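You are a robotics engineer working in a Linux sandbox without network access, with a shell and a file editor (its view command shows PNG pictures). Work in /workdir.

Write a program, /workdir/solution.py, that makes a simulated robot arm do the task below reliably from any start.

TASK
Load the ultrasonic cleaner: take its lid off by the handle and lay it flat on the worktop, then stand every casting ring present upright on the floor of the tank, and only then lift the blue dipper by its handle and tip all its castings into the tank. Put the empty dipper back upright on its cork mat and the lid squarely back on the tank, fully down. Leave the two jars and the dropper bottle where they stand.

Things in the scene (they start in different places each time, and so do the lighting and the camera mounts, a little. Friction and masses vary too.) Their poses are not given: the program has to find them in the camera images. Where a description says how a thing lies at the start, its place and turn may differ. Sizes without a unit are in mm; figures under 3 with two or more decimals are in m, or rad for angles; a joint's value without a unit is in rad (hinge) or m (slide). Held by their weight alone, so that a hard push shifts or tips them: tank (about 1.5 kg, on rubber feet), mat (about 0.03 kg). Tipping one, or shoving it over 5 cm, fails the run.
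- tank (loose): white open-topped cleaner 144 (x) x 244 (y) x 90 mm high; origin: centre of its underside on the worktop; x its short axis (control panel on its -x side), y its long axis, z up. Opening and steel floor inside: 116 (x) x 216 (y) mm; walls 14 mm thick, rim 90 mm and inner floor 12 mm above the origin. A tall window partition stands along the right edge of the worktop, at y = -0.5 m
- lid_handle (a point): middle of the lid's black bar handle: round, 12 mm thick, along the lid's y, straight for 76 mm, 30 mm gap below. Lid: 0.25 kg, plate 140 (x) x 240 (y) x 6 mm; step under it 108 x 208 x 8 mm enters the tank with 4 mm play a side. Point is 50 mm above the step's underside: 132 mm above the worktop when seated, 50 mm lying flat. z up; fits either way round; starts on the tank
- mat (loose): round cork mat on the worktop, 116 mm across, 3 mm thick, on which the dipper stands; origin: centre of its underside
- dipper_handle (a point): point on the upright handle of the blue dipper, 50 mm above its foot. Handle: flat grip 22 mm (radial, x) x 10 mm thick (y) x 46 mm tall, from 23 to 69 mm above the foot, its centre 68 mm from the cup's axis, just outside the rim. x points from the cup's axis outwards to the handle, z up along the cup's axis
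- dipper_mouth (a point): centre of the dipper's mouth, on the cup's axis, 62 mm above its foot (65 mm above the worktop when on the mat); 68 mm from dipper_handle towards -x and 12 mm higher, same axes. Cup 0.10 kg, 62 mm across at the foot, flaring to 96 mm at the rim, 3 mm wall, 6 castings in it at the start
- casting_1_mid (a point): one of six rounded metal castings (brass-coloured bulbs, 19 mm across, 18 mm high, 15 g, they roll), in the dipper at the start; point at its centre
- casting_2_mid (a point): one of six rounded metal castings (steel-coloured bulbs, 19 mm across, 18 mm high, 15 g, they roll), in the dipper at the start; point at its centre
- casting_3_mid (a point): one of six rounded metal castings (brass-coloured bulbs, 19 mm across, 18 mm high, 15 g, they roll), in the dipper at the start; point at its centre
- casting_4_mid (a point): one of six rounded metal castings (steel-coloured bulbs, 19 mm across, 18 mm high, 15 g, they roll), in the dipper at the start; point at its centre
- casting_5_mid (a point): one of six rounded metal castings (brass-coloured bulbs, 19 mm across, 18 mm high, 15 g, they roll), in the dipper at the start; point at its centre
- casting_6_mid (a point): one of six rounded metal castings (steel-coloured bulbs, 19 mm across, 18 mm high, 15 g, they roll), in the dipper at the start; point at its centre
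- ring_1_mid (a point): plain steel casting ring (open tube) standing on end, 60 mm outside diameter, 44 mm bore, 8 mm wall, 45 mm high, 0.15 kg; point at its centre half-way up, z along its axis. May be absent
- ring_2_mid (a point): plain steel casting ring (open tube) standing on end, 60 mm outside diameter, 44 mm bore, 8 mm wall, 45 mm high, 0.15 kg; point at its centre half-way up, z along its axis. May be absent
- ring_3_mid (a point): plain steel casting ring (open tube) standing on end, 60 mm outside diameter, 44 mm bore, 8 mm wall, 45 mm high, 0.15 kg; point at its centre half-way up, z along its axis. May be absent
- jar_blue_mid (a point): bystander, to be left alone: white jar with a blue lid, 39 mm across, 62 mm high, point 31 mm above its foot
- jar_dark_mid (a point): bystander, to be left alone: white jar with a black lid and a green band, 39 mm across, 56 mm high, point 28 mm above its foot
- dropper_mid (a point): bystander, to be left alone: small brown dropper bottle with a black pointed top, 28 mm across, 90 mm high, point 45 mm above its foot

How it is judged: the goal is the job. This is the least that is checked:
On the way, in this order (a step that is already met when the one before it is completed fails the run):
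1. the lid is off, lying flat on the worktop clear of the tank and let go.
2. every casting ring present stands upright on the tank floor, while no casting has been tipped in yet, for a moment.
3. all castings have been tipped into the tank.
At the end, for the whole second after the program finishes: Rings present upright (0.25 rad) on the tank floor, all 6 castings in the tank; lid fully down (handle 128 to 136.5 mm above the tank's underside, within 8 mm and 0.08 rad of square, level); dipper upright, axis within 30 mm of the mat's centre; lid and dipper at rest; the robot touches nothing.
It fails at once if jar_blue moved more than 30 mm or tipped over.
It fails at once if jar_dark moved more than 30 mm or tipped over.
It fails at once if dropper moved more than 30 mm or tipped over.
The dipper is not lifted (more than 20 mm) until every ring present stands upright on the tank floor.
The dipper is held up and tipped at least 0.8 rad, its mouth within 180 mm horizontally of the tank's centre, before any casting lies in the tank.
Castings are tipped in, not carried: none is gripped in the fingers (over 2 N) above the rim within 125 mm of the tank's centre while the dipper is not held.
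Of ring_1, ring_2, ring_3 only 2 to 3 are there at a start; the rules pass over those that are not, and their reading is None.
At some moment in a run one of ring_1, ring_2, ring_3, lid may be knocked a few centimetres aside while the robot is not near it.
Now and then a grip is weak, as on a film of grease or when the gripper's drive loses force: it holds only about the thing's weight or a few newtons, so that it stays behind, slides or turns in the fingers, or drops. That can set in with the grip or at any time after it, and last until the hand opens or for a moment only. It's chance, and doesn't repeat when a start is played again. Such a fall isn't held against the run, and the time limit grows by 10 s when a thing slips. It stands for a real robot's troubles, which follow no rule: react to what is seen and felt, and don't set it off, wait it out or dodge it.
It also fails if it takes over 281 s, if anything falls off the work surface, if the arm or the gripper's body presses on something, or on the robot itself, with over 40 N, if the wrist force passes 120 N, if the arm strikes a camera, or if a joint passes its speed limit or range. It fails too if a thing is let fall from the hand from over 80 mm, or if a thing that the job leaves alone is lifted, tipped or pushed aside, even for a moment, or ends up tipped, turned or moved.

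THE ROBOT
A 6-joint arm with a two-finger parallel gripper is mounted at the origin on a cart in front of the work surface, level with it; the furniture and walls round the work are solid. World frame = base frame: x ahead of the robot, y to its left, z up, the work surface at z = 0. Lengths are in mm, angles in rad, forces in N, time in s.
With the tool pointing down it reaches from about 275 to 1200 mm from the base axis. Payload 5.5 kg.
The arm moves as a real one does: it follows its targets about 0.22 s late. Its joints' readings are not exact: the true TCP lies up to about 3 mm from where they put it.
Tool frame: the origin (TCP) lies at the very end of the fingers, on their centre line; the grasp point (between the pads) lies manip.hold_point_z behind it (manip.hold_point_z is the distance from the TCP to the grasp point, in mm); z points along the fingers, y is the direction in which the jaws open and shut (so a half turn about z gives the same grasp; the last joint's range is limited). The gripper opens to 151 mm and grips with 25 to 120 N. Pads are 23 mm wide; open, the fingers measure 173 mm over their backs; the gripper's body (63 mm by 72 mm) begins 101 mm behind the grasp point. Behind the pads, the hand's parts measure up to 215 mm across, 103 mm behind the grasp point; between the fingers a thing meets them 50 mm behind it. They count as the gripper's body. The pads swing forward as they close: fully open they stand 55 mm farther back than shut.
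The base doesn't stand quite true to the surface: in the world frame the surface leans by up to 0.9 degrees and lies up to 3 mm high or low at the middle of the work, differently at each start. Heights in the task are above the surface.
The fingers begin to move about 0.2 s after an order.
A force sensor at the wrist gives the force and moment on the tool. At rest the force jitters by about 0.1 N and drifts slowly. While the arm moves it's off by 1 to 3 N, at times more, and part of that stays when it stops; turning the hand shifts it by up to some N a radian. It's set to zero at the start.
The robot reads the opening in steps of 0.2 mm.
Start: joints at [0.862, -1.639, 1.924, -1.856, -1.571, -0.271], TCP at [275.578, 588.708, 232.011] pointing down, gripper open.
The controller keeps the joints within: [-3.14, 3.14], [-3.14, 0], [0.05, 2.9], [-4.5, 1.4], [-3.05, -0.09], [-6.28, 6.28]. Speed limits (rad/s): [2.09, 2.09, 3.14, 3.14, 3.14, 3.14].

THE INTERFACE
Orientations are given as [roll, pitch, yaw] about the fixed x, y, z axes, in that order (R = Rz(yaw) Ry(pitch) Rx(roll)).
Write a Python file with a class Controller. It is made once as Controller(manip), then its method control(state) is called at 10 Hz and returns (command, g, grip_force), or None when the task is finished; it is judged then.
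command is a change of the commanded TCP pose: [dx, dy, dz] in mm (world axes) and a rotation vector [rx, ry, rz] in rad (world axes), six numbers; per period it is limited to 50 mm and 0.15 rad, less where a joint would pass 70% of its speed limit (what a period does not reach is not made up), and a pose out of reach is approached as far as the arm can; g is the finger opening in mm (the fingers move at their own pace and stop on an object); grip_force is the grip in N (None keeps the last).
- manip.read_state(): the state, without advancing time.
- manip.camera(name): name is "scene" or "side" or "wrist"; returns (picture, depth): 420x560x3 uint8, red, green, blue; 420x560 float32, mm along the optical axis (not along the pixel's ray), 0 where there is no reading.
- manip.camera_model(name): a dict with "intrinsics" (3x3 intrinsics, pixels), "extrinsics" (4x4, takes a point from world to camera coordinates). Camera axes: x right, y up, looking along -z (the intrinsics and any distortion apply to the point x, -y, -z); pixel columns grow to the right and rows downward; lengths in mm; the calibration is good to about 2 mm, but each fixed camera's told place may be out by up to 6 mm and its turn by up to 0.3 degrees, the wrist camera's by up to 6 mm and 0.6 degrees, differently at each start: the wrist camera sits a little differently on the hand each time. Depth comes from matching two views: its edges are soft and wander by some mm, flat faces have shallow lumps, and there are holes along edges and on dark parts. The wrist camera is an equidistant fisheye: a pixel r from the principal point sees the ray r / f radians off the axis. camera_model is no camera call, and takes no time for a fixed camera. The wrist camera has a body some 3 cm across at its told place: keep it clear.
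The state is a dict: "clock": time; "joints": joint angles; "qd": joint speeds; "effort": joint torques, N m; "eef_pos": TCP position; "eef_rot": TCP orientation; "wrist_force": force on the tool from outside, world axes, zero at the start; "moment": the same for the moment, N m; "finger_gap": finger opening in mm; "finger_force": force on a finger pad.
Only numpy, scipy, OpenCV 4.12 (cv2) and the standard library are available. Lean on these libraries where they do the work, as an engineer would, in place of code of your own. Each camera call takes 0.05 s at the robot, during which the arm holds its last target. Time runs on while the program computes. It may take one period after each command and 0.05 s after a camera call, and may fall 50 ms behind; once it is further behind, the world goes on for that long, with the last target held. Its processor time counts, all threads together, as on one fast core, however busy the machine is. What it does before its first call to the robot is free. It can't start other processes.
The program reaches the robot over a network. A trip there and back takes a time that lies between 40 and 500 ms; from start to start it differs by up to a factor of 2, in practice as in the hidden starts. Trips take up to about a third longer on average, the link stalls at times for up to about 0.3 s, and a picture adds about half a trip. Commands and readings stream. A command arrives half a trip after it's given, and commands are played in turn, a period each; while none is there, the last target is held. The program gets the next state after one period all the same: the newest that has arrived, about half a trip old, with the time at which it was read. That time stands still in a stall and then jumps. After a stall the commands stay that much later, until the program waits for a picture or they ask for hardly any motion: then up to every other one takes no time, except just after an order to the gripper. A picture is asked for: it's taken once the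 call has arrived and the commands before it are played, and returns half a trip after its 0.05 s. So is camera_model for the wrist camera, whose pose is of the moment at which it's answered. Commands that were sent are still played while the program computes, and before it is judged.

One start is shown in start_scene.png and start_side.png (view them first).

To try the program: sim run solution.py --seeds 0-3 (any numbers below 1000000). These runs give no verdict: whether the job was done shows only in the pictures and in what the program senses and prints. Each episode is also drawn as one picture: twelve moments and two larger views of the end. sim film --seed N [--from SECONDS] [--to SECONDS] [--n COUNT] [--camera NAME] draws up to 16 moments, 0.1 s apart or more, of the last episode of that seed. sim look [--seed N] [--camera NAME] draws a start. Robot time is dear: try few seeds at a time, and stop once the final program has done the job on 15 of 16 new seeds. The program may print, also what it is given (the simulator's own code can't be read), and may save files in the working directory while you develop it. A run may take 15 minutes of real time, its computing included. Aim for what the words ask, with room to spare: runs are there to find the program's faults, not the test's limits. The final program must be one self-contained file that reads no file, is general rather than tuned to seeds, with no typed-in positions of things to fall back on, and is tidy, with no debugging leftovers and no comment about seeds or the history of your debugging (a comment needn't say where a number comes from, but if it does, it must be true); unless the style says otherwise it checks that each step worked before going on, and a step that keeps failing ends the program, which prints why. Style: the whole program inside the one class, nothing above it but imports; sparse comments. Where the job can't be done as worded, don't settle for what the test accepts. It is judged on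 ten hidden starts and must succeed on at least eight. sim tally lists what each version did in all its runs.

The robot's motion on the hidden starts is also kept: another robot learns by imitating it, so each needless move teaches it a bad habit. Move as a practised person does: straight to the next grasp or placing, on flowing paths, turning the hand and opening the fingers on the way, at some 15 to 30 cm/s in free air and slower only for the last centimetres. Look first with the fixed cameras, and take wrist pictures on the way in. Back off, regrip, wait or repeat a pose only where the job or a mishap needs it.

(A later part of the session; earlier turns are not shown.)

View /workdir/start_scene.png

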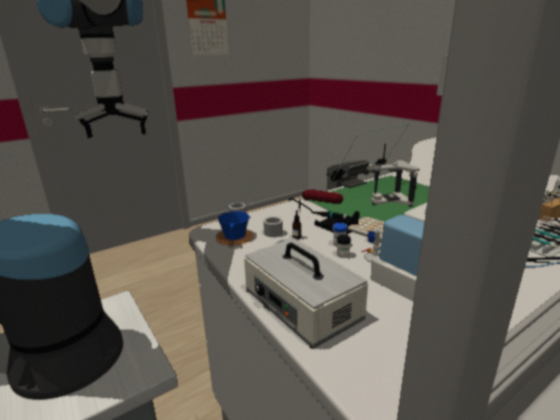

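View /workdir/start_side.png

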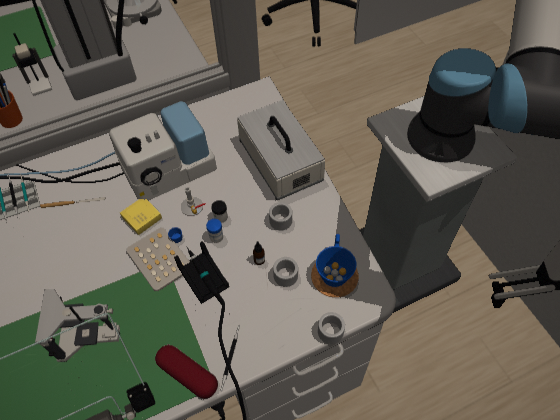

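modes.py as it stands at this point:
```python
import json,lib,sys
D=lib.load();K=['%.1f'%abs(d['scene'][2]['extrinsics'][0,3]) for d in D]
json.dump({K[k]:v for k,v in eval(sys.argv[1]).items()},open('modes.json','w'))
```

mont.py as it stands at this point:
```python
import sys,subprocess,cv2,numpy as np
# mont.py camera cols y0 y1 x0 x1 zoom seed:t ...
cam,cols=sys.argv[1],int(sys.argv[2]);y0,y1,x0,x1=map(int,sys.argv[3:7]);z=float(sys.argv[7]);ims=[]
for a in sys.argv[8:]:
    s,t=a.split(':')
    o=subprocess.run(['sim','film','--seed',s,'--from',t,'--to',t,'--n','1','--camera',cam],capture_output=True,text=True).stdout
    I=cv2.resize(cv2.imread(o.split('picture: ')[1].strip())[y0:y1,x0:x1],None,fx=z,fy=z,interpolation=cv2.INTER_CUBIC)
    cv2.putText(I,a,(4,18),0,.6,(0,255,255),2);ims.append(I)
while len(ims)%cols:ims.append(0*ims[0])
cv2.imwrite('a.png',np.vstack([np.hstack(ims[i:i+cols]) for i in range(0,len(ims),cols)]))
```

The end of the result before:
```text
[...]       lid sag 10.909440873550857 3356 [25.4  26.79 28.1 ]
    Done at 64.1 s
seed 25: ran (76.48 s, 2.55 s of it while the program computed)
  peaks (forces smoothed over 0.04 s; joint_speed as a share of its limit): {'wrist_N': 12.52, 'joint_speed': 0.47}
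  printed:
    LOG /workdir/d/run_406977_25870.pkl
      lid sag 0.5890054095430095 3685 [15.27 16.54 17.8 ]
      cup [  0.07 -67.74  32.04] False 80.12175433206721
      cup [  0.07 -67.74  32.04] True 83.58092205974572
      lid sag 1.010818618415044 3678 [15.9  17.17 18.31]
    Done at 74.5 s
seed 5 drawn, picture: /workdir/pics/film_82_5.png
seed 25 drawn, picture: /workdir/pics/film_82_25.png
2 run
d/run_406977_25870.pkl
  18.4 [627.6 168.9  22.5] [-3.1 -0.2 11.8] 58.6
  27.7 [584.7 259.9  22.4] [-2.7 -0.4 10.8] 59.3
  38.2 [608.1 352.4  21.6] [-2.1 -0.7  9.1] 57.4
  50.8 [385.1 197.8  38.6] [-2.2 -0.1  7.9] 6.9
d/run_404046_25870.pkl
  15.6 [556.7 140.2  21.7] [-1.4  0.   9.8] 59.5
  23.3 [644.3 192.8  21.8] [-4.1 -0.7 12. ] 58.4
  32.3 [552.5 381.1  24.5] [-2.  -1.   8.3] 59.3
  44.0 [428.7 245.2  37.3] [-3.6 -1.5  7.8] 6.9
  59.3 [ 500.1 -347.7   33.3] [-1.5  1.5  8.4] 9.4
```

```bash
cd /workdir && python3 modes.py "{}"; md5sum solution.py; sim run solution.py --seeds 120-123 2>&1 | tee -a final.log | grep -v drawn; sim tally | grep stands
```

```text
081ea60ea330bd966beb23ed9953fead  solution.py
seed 120: ran (63.87 s, 2.99 s of it while the program computed)
  peaks (forces smoothed over 0.04 s; joint_speed as a share of its limit): {'wrist_N': 43.8, 'joint_speed': 0.42}
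  printed:
    46.7 s: the dipper shifted in the fingers
    Done at 62.0 s
seed 121: ran (57.55 s, 2.32 s of it while the program computed)
  peaks (forces smoothed over 0.04 s; joint_speed as a share of its limit): {'wrist_N': 12.84, 'joint_speed': 0.46}
  printed:
    Done at 55.6 s
seed 122: ran (58.63 s, 2.61 s of it while the program computed)
  peaks (forces smoothed over 0.04 s; joint_speed as a share of its limit): {'wrist_N': 12.87, 'joint_speed': 0.46}
  printed:
    Done at 56.7 s
seed 123: ran (55.42 s, 2.2 s of it while the program computed)
  peaks (forces smoothed over 0.04 s; joint_speed as a share of its limit): {'wrist_N': 12.17, 'joint_speed': 0.5}
  printed:
    Done at 53.5 s
4 run
version 22, solution.py as it stands: 4 runs, on seeds 120-123; peak wrist force 44 N, highest fall 120 mm, largest shift of a thing to be left alone 0 mm
```

```bash
cd /workdir && python3 mont.py side 4 70 370 210 450 1.7 120:52 121:46.5 122:47 123:44 120:63.8 121:57.5 122:58.6 123:55.4; cp a.png b.png; sim run solution.py --seeds 124-127 2>&1 | tee -a final.log | grep -v drawn; sim tally | grep stands
```

View /workdir/b.png

```text
seed 124: ran (56.28 s, 2.18 s of it while the program computed)
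  peaks (forces smoothed over 0.04 s; joint_speed as a share of its limit): {'wrist_N': 12.94, 'joint_speed': 0.49}
  printed:
    Done at 54.4 s
seed 125: ran (64.23 s, 3.02 s of it while the program computed)
  peaks (forces smoothed over 0.04 s; joint_speed as a share of its limit): {'wrist_N': 11.15, 'joint_speed': 0.46}
  printed:
    Done at 62.2 s
seed 126: ran (58.57 s, 2.89 s of it while the program computed)
  peaks (forces smoothed over 0.04 s; joint_speed as a share of its limit): {'wrist_N': 11.09, 'joint_speed': 0.41}
  printed:
    Done at 56.7 s
seed 127: ran (63.39 s, 2.75 s of it while the program computed)
  peaks (forces smoothed over 0.04 s; joint_speed as a share of its limit): {'wrist_N': 11.98, 'joint_speed': 0.47}
  printed:
    Done at 61.5 s
4 run
version 22, solution.py as it stands: 8 runs, on seeds 120-127; peak wrist force 44 N, highest fall 120 mm, largest shift of a thing to be left alone 0 mm
```

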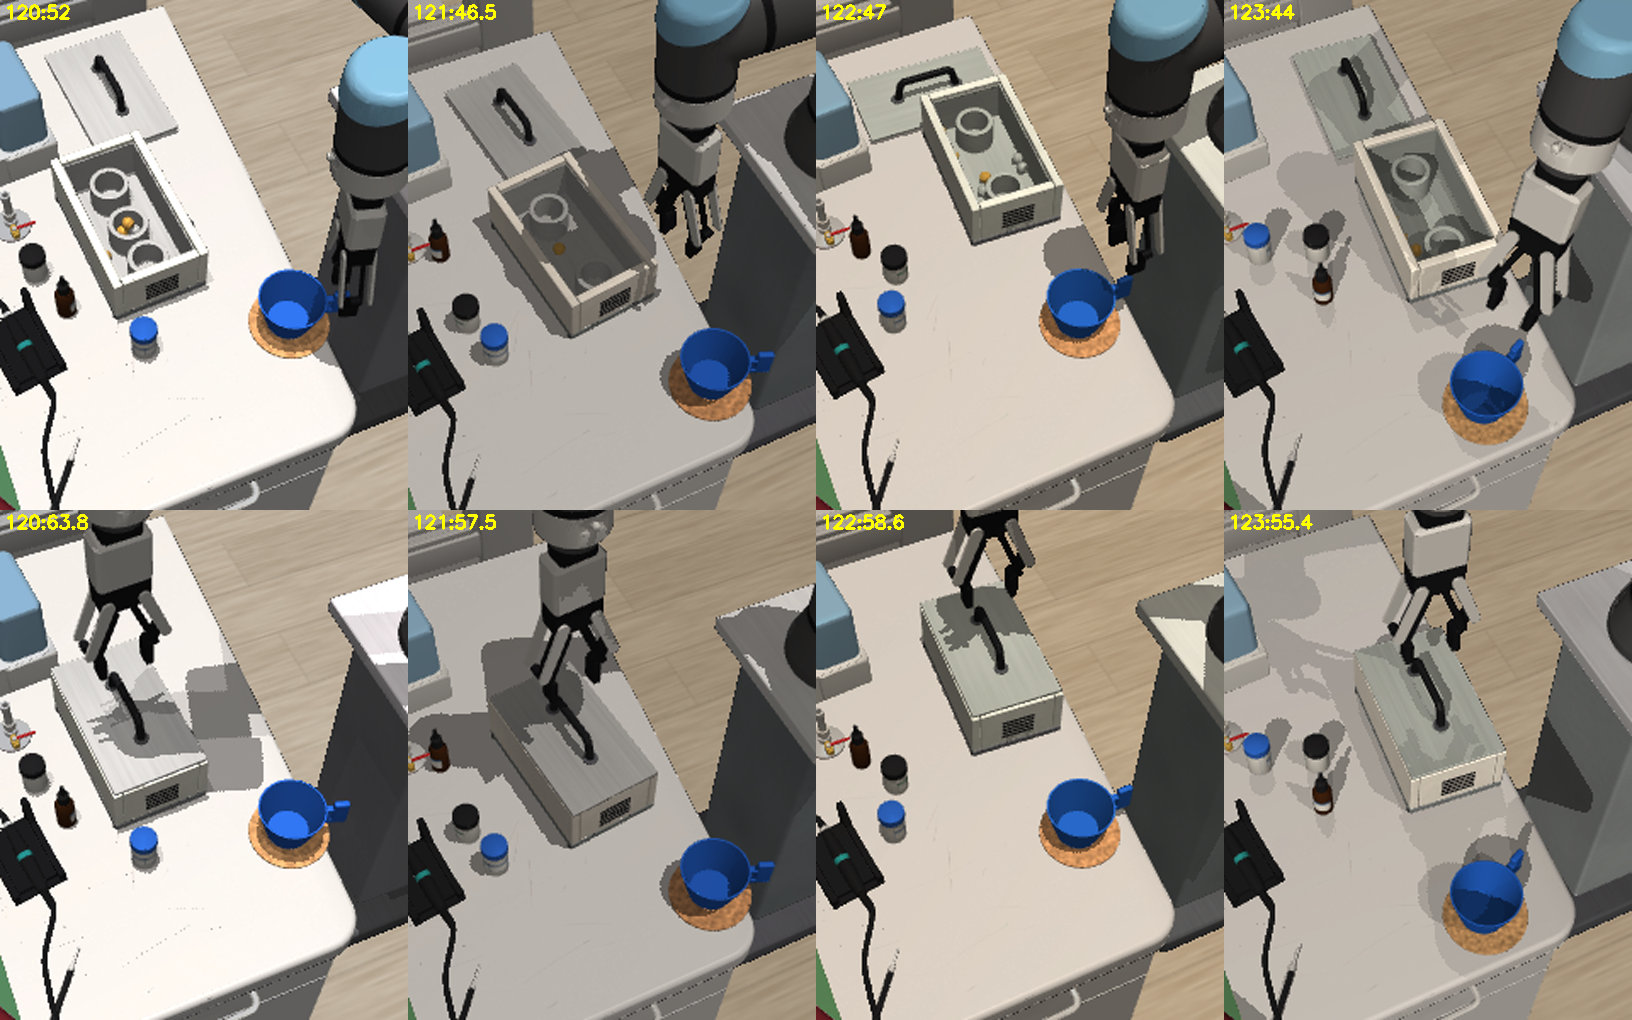

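```bash
cd /workdir && python3 mont.py side 4 70 370 210 450 1.7 124:44.5 125:51.5 126:46.5 127:51 124:56.2 125:64.2 126:58.5 127:63.3; cp a.png b.png; sim run solution.py --seeds 128-131 2>&1 | tee -a final.log | grep -v drawn; sim tally | grep stands
```

View /workdir/b.png

```text
seed 128: ran (64.01 s, 2.77 s of it while the program computed)
  peaks (forces smoothed over 0.04 s; joint_speed as a share of its limit): {'wrist_N': 12.96, 'joint_speed': 0.46}
  printed:
    Done at 62.1 s
seed 129: ran (66.28 s, 2.61 s of it while the program computed)
  peaks (forces smoothed over 0.04 s; joint_speed as a share of its limit): {'wrist_N': 12.52, 'joint_speed': 0.42}
  printed:
    Done at 64.3 s
seed 130: ran (73.08 s, 2.61 s of it while the program computed)
  peaks (forces smoothed over 0.04 s; joint_speed as a share of its limit): {'wrist_N': 12.76, 'joint_speed': 0.46}
  printed:
    Done at 71.1 s
seed 131: ran (67.12 s, 2.73 s of it while the program computed)
  peaks (forces smoothed over 0.04 s; joint_speed as a share of its limit): {'wrist_N': 9.72, 'joint_speed': 0.46}
  printed:
    Done at 65.1 s
4 run
version 22, solution.py as it stands: 12 runs, on seeds 120-131; peak wrist force 44 N, highest fall 120 mm, largest shift of a thing to be left alone 30 mm
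```

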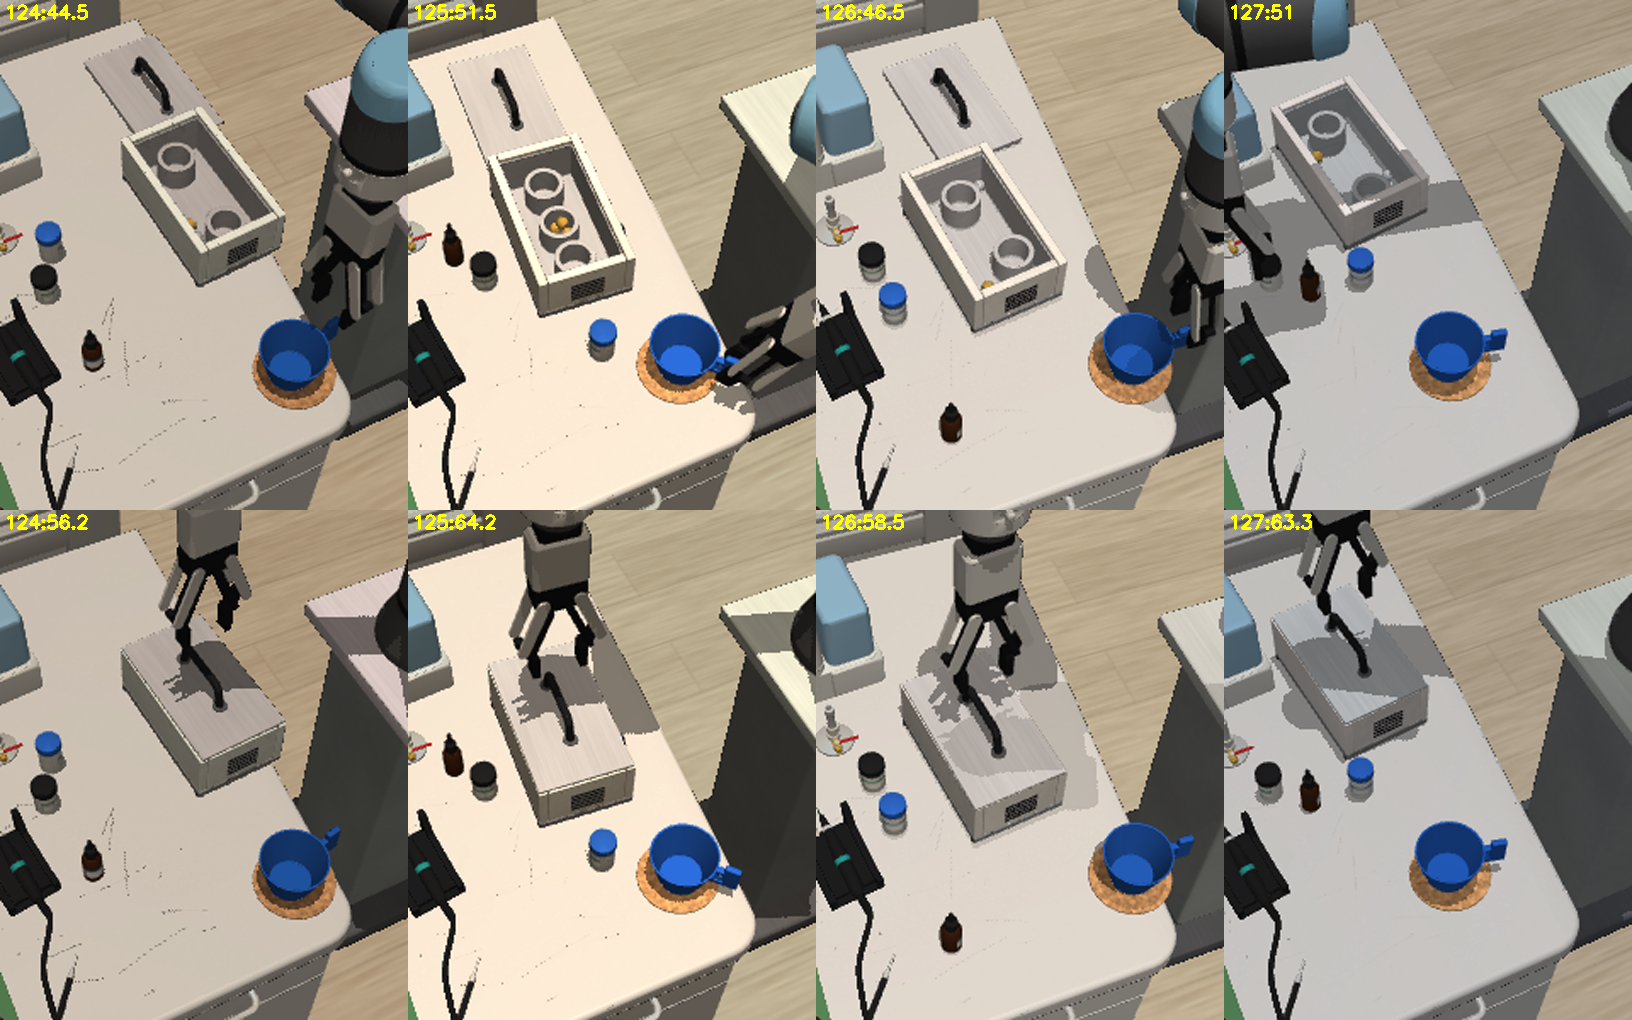

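```bash
cd /workdir && python3 mont.py side 4 70 370 190 430 1.7 128:0 129:0 130:0 131:0 128:52 129:54 130:58 131:55 128:64 129:66.2 130:73 131:67.1
```

View /workdir/a.png

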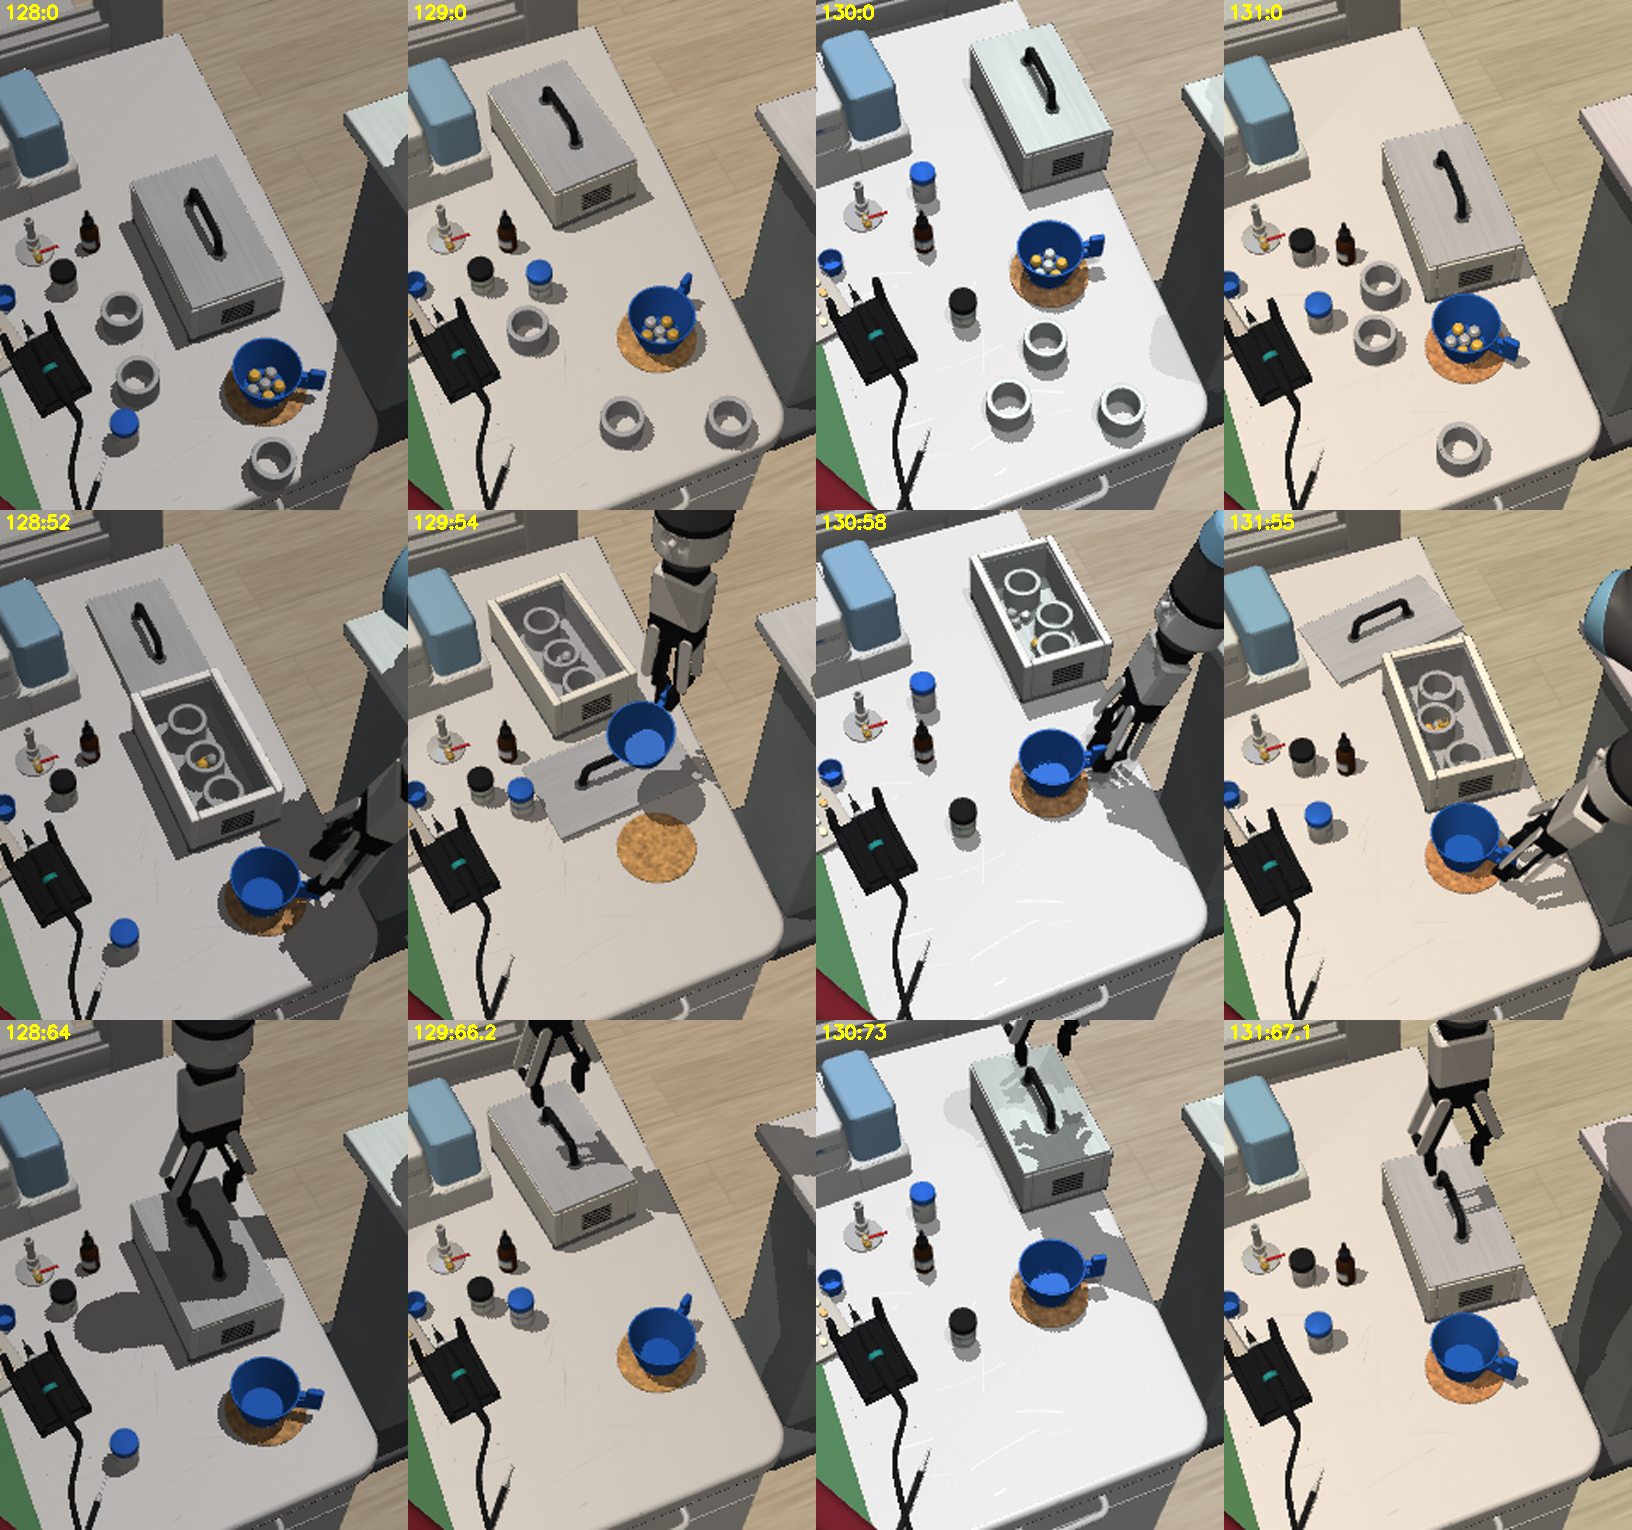

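```bash
cd /workdir && python3 mont.py side 6 140 330 200 400 1.55 $(for t in 8 10 11 12 13 14 15 16 18 20 23 26 29 32 36 40 44 48; do echo 129:$t; done)
```

View /workdir/a.png

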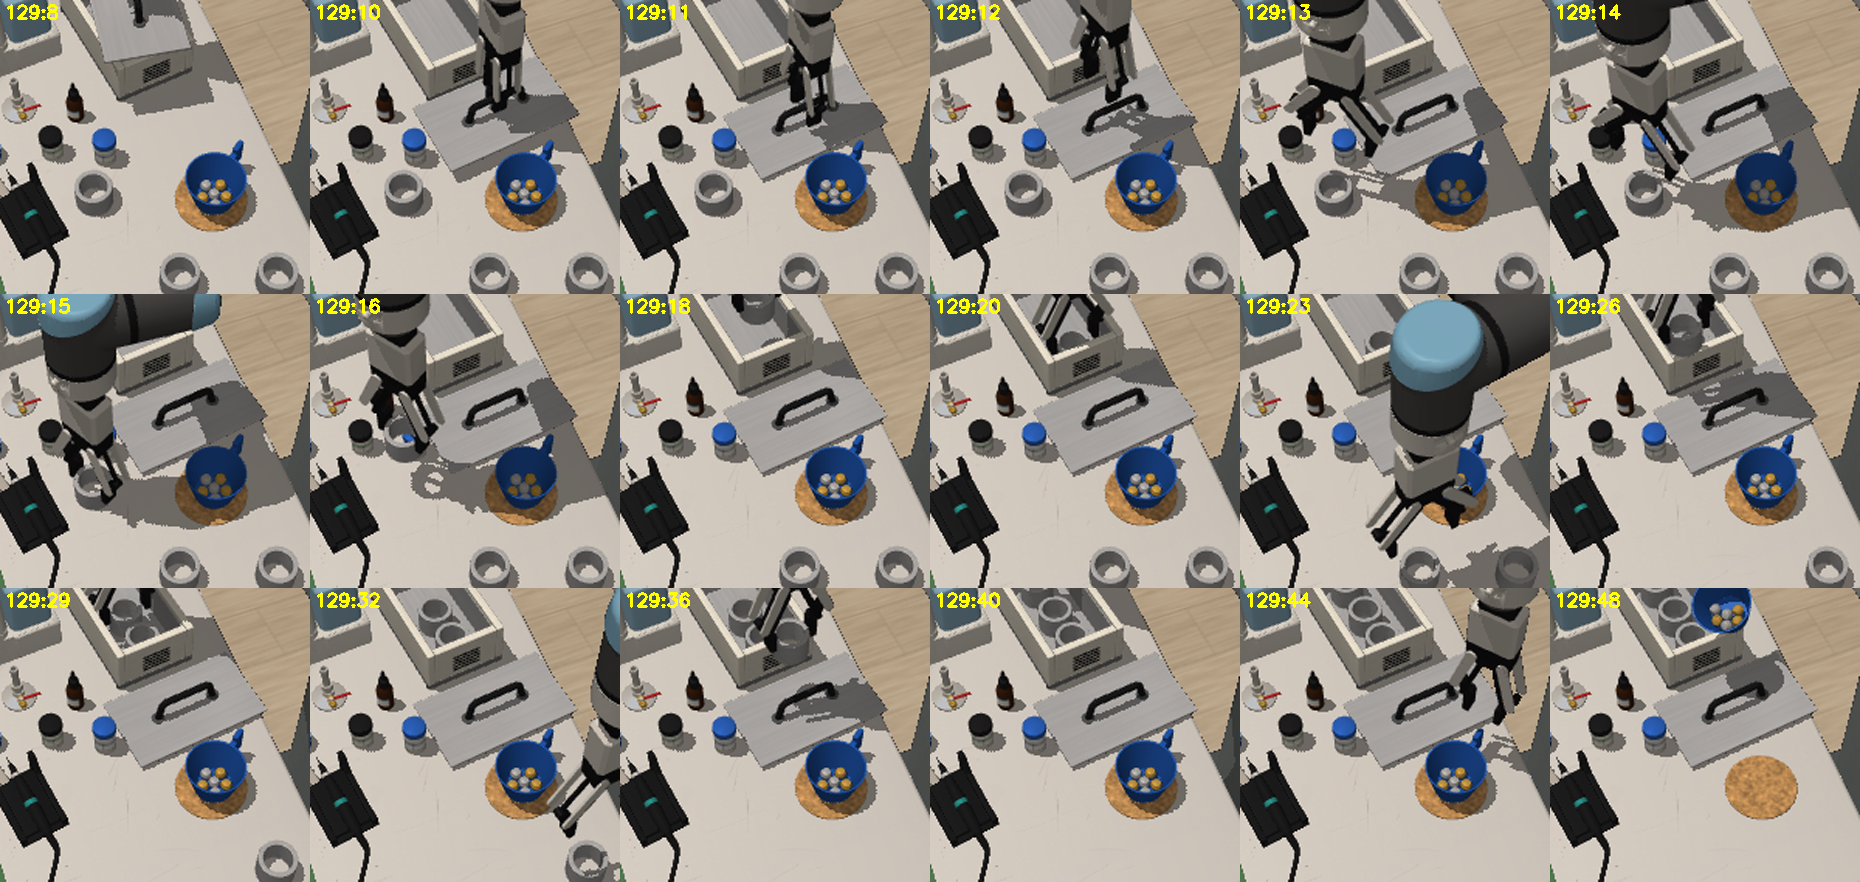

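```bash
cd /workdir && python3 mont.py side 6 100 300 200 400 1.55 $(for t in 48.5 49 49.5 50 50.5 51 51.5 52 52.5 53 53.5 54; do echo 129:$t; done)
```

View /workdir/a.png

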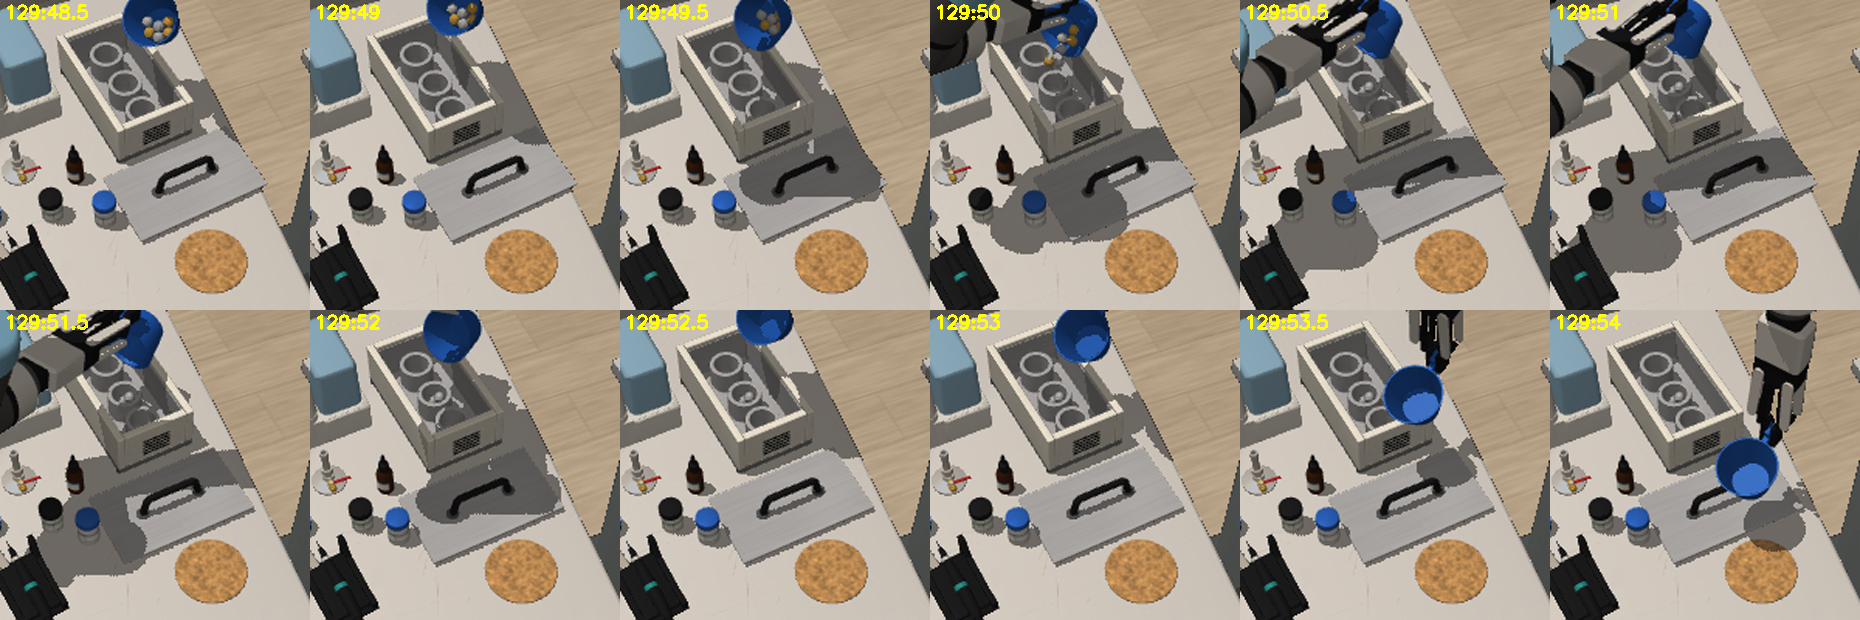

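```bash
cd /workdir && sim run solution.py --seeds 132-135 2>&1 | tee -a final.log | grep -v drawn; sim tally | grep stands
```

```text
seed 132: ran (57.69 s, 2.26 s of it while the program computed)
  peaks (forces smoothed over 0.04 s; joint_speed as a share of its limit): {'wrist_N': 12.21, 'joint_speed': 0.46}
  printed:
    Done at 55.8 s
seed 133: ran (65.53 s, 2.74 s of it while the program computed)
  peaks (forces smoothed over 0.04 s; joint_speed as a share of its limit): {'wrist_N': 26.66, 'joint_speed': 0.47}
  printed:
    Done at 63.6 s
seed 134: ran (69.46 s, 2.67 s of it while the program computed)
  peaks (forces smoothed over 0.04 s; joint_speed as a share of its limit): {'wrist_N': 11.38, 'joint_speed': 0.49}
  printed:
    Done at 67.4 s
seed 135: ran (66.83 s, 2.69 s of it while the program computed)
  peaks (forces smoothed over 0.04 s; joint_speed as a share of its limit): {'wrist_N': 11.51, 'joint_speed': 0.49}
  printed:
    Done at 64.9 s
4 run
version 22, solution.py as it stands: 16 runs, on seeds 120-135; peak wrist force 44 N, highest fall 120 mm, largest shift of a thing to be left alone 30 mm
```

```bash
cd /workdir && python3 mont.py side 4 70 370 190 430 1.7 132:0 133:0 134:0 135:0 132:45.5 133:53 134:55 135:54 132:57.6 133:65.5 134:69.4 135:66.8; md5sum solution.py; grep -nE "dbg|seed|open\(|TODO" solution.py; awk 'length>120' solution.py; head -20 solution.py; wc -l solution.py
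```

View /workdir/a.png

```text
081ea60ea330bd966beb23ed9953fead  solution.py
import itertools
from types import SimpleNamespace

import cv2
import numpy as np
from scipy import ndimage
from scipy.optimize import least_squares
from scipy.spatial.transform import Rotation


class Controller:
    """Loads the ultrasonic cleaner: lid off, rings in, castings poured, lid on.

    Planning is done in a frame levelled on the worktop. A hand pose is
    [x, y, z, yaw, pitch], pitch 0 pointing down; a thing's pose is
    [x, y, z, yaw] of the middle of its underside.
    """

    class Failure(Exception):
        """A step that keeps failing."""
1356 solution.py
```

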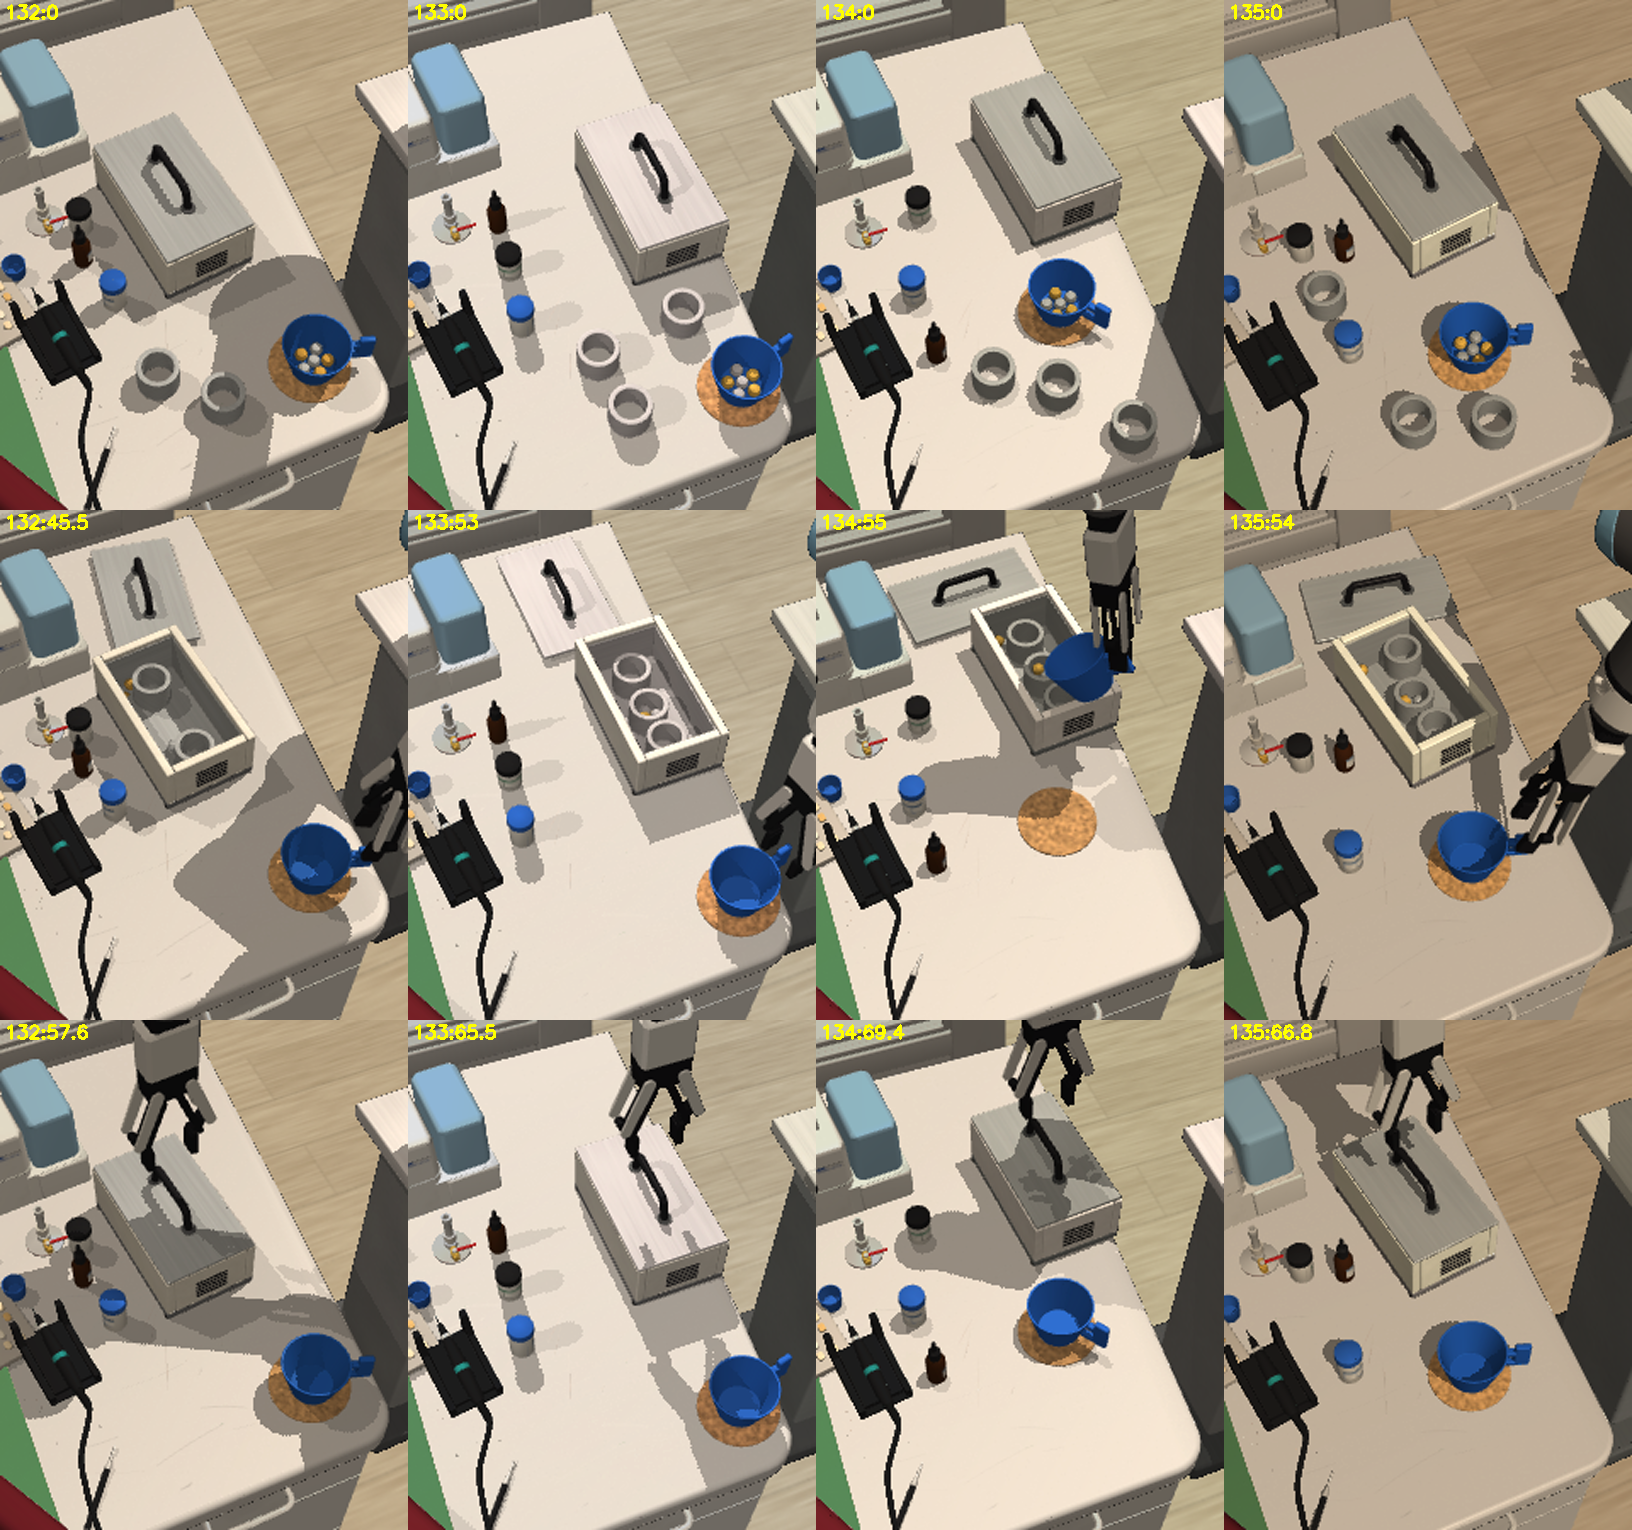

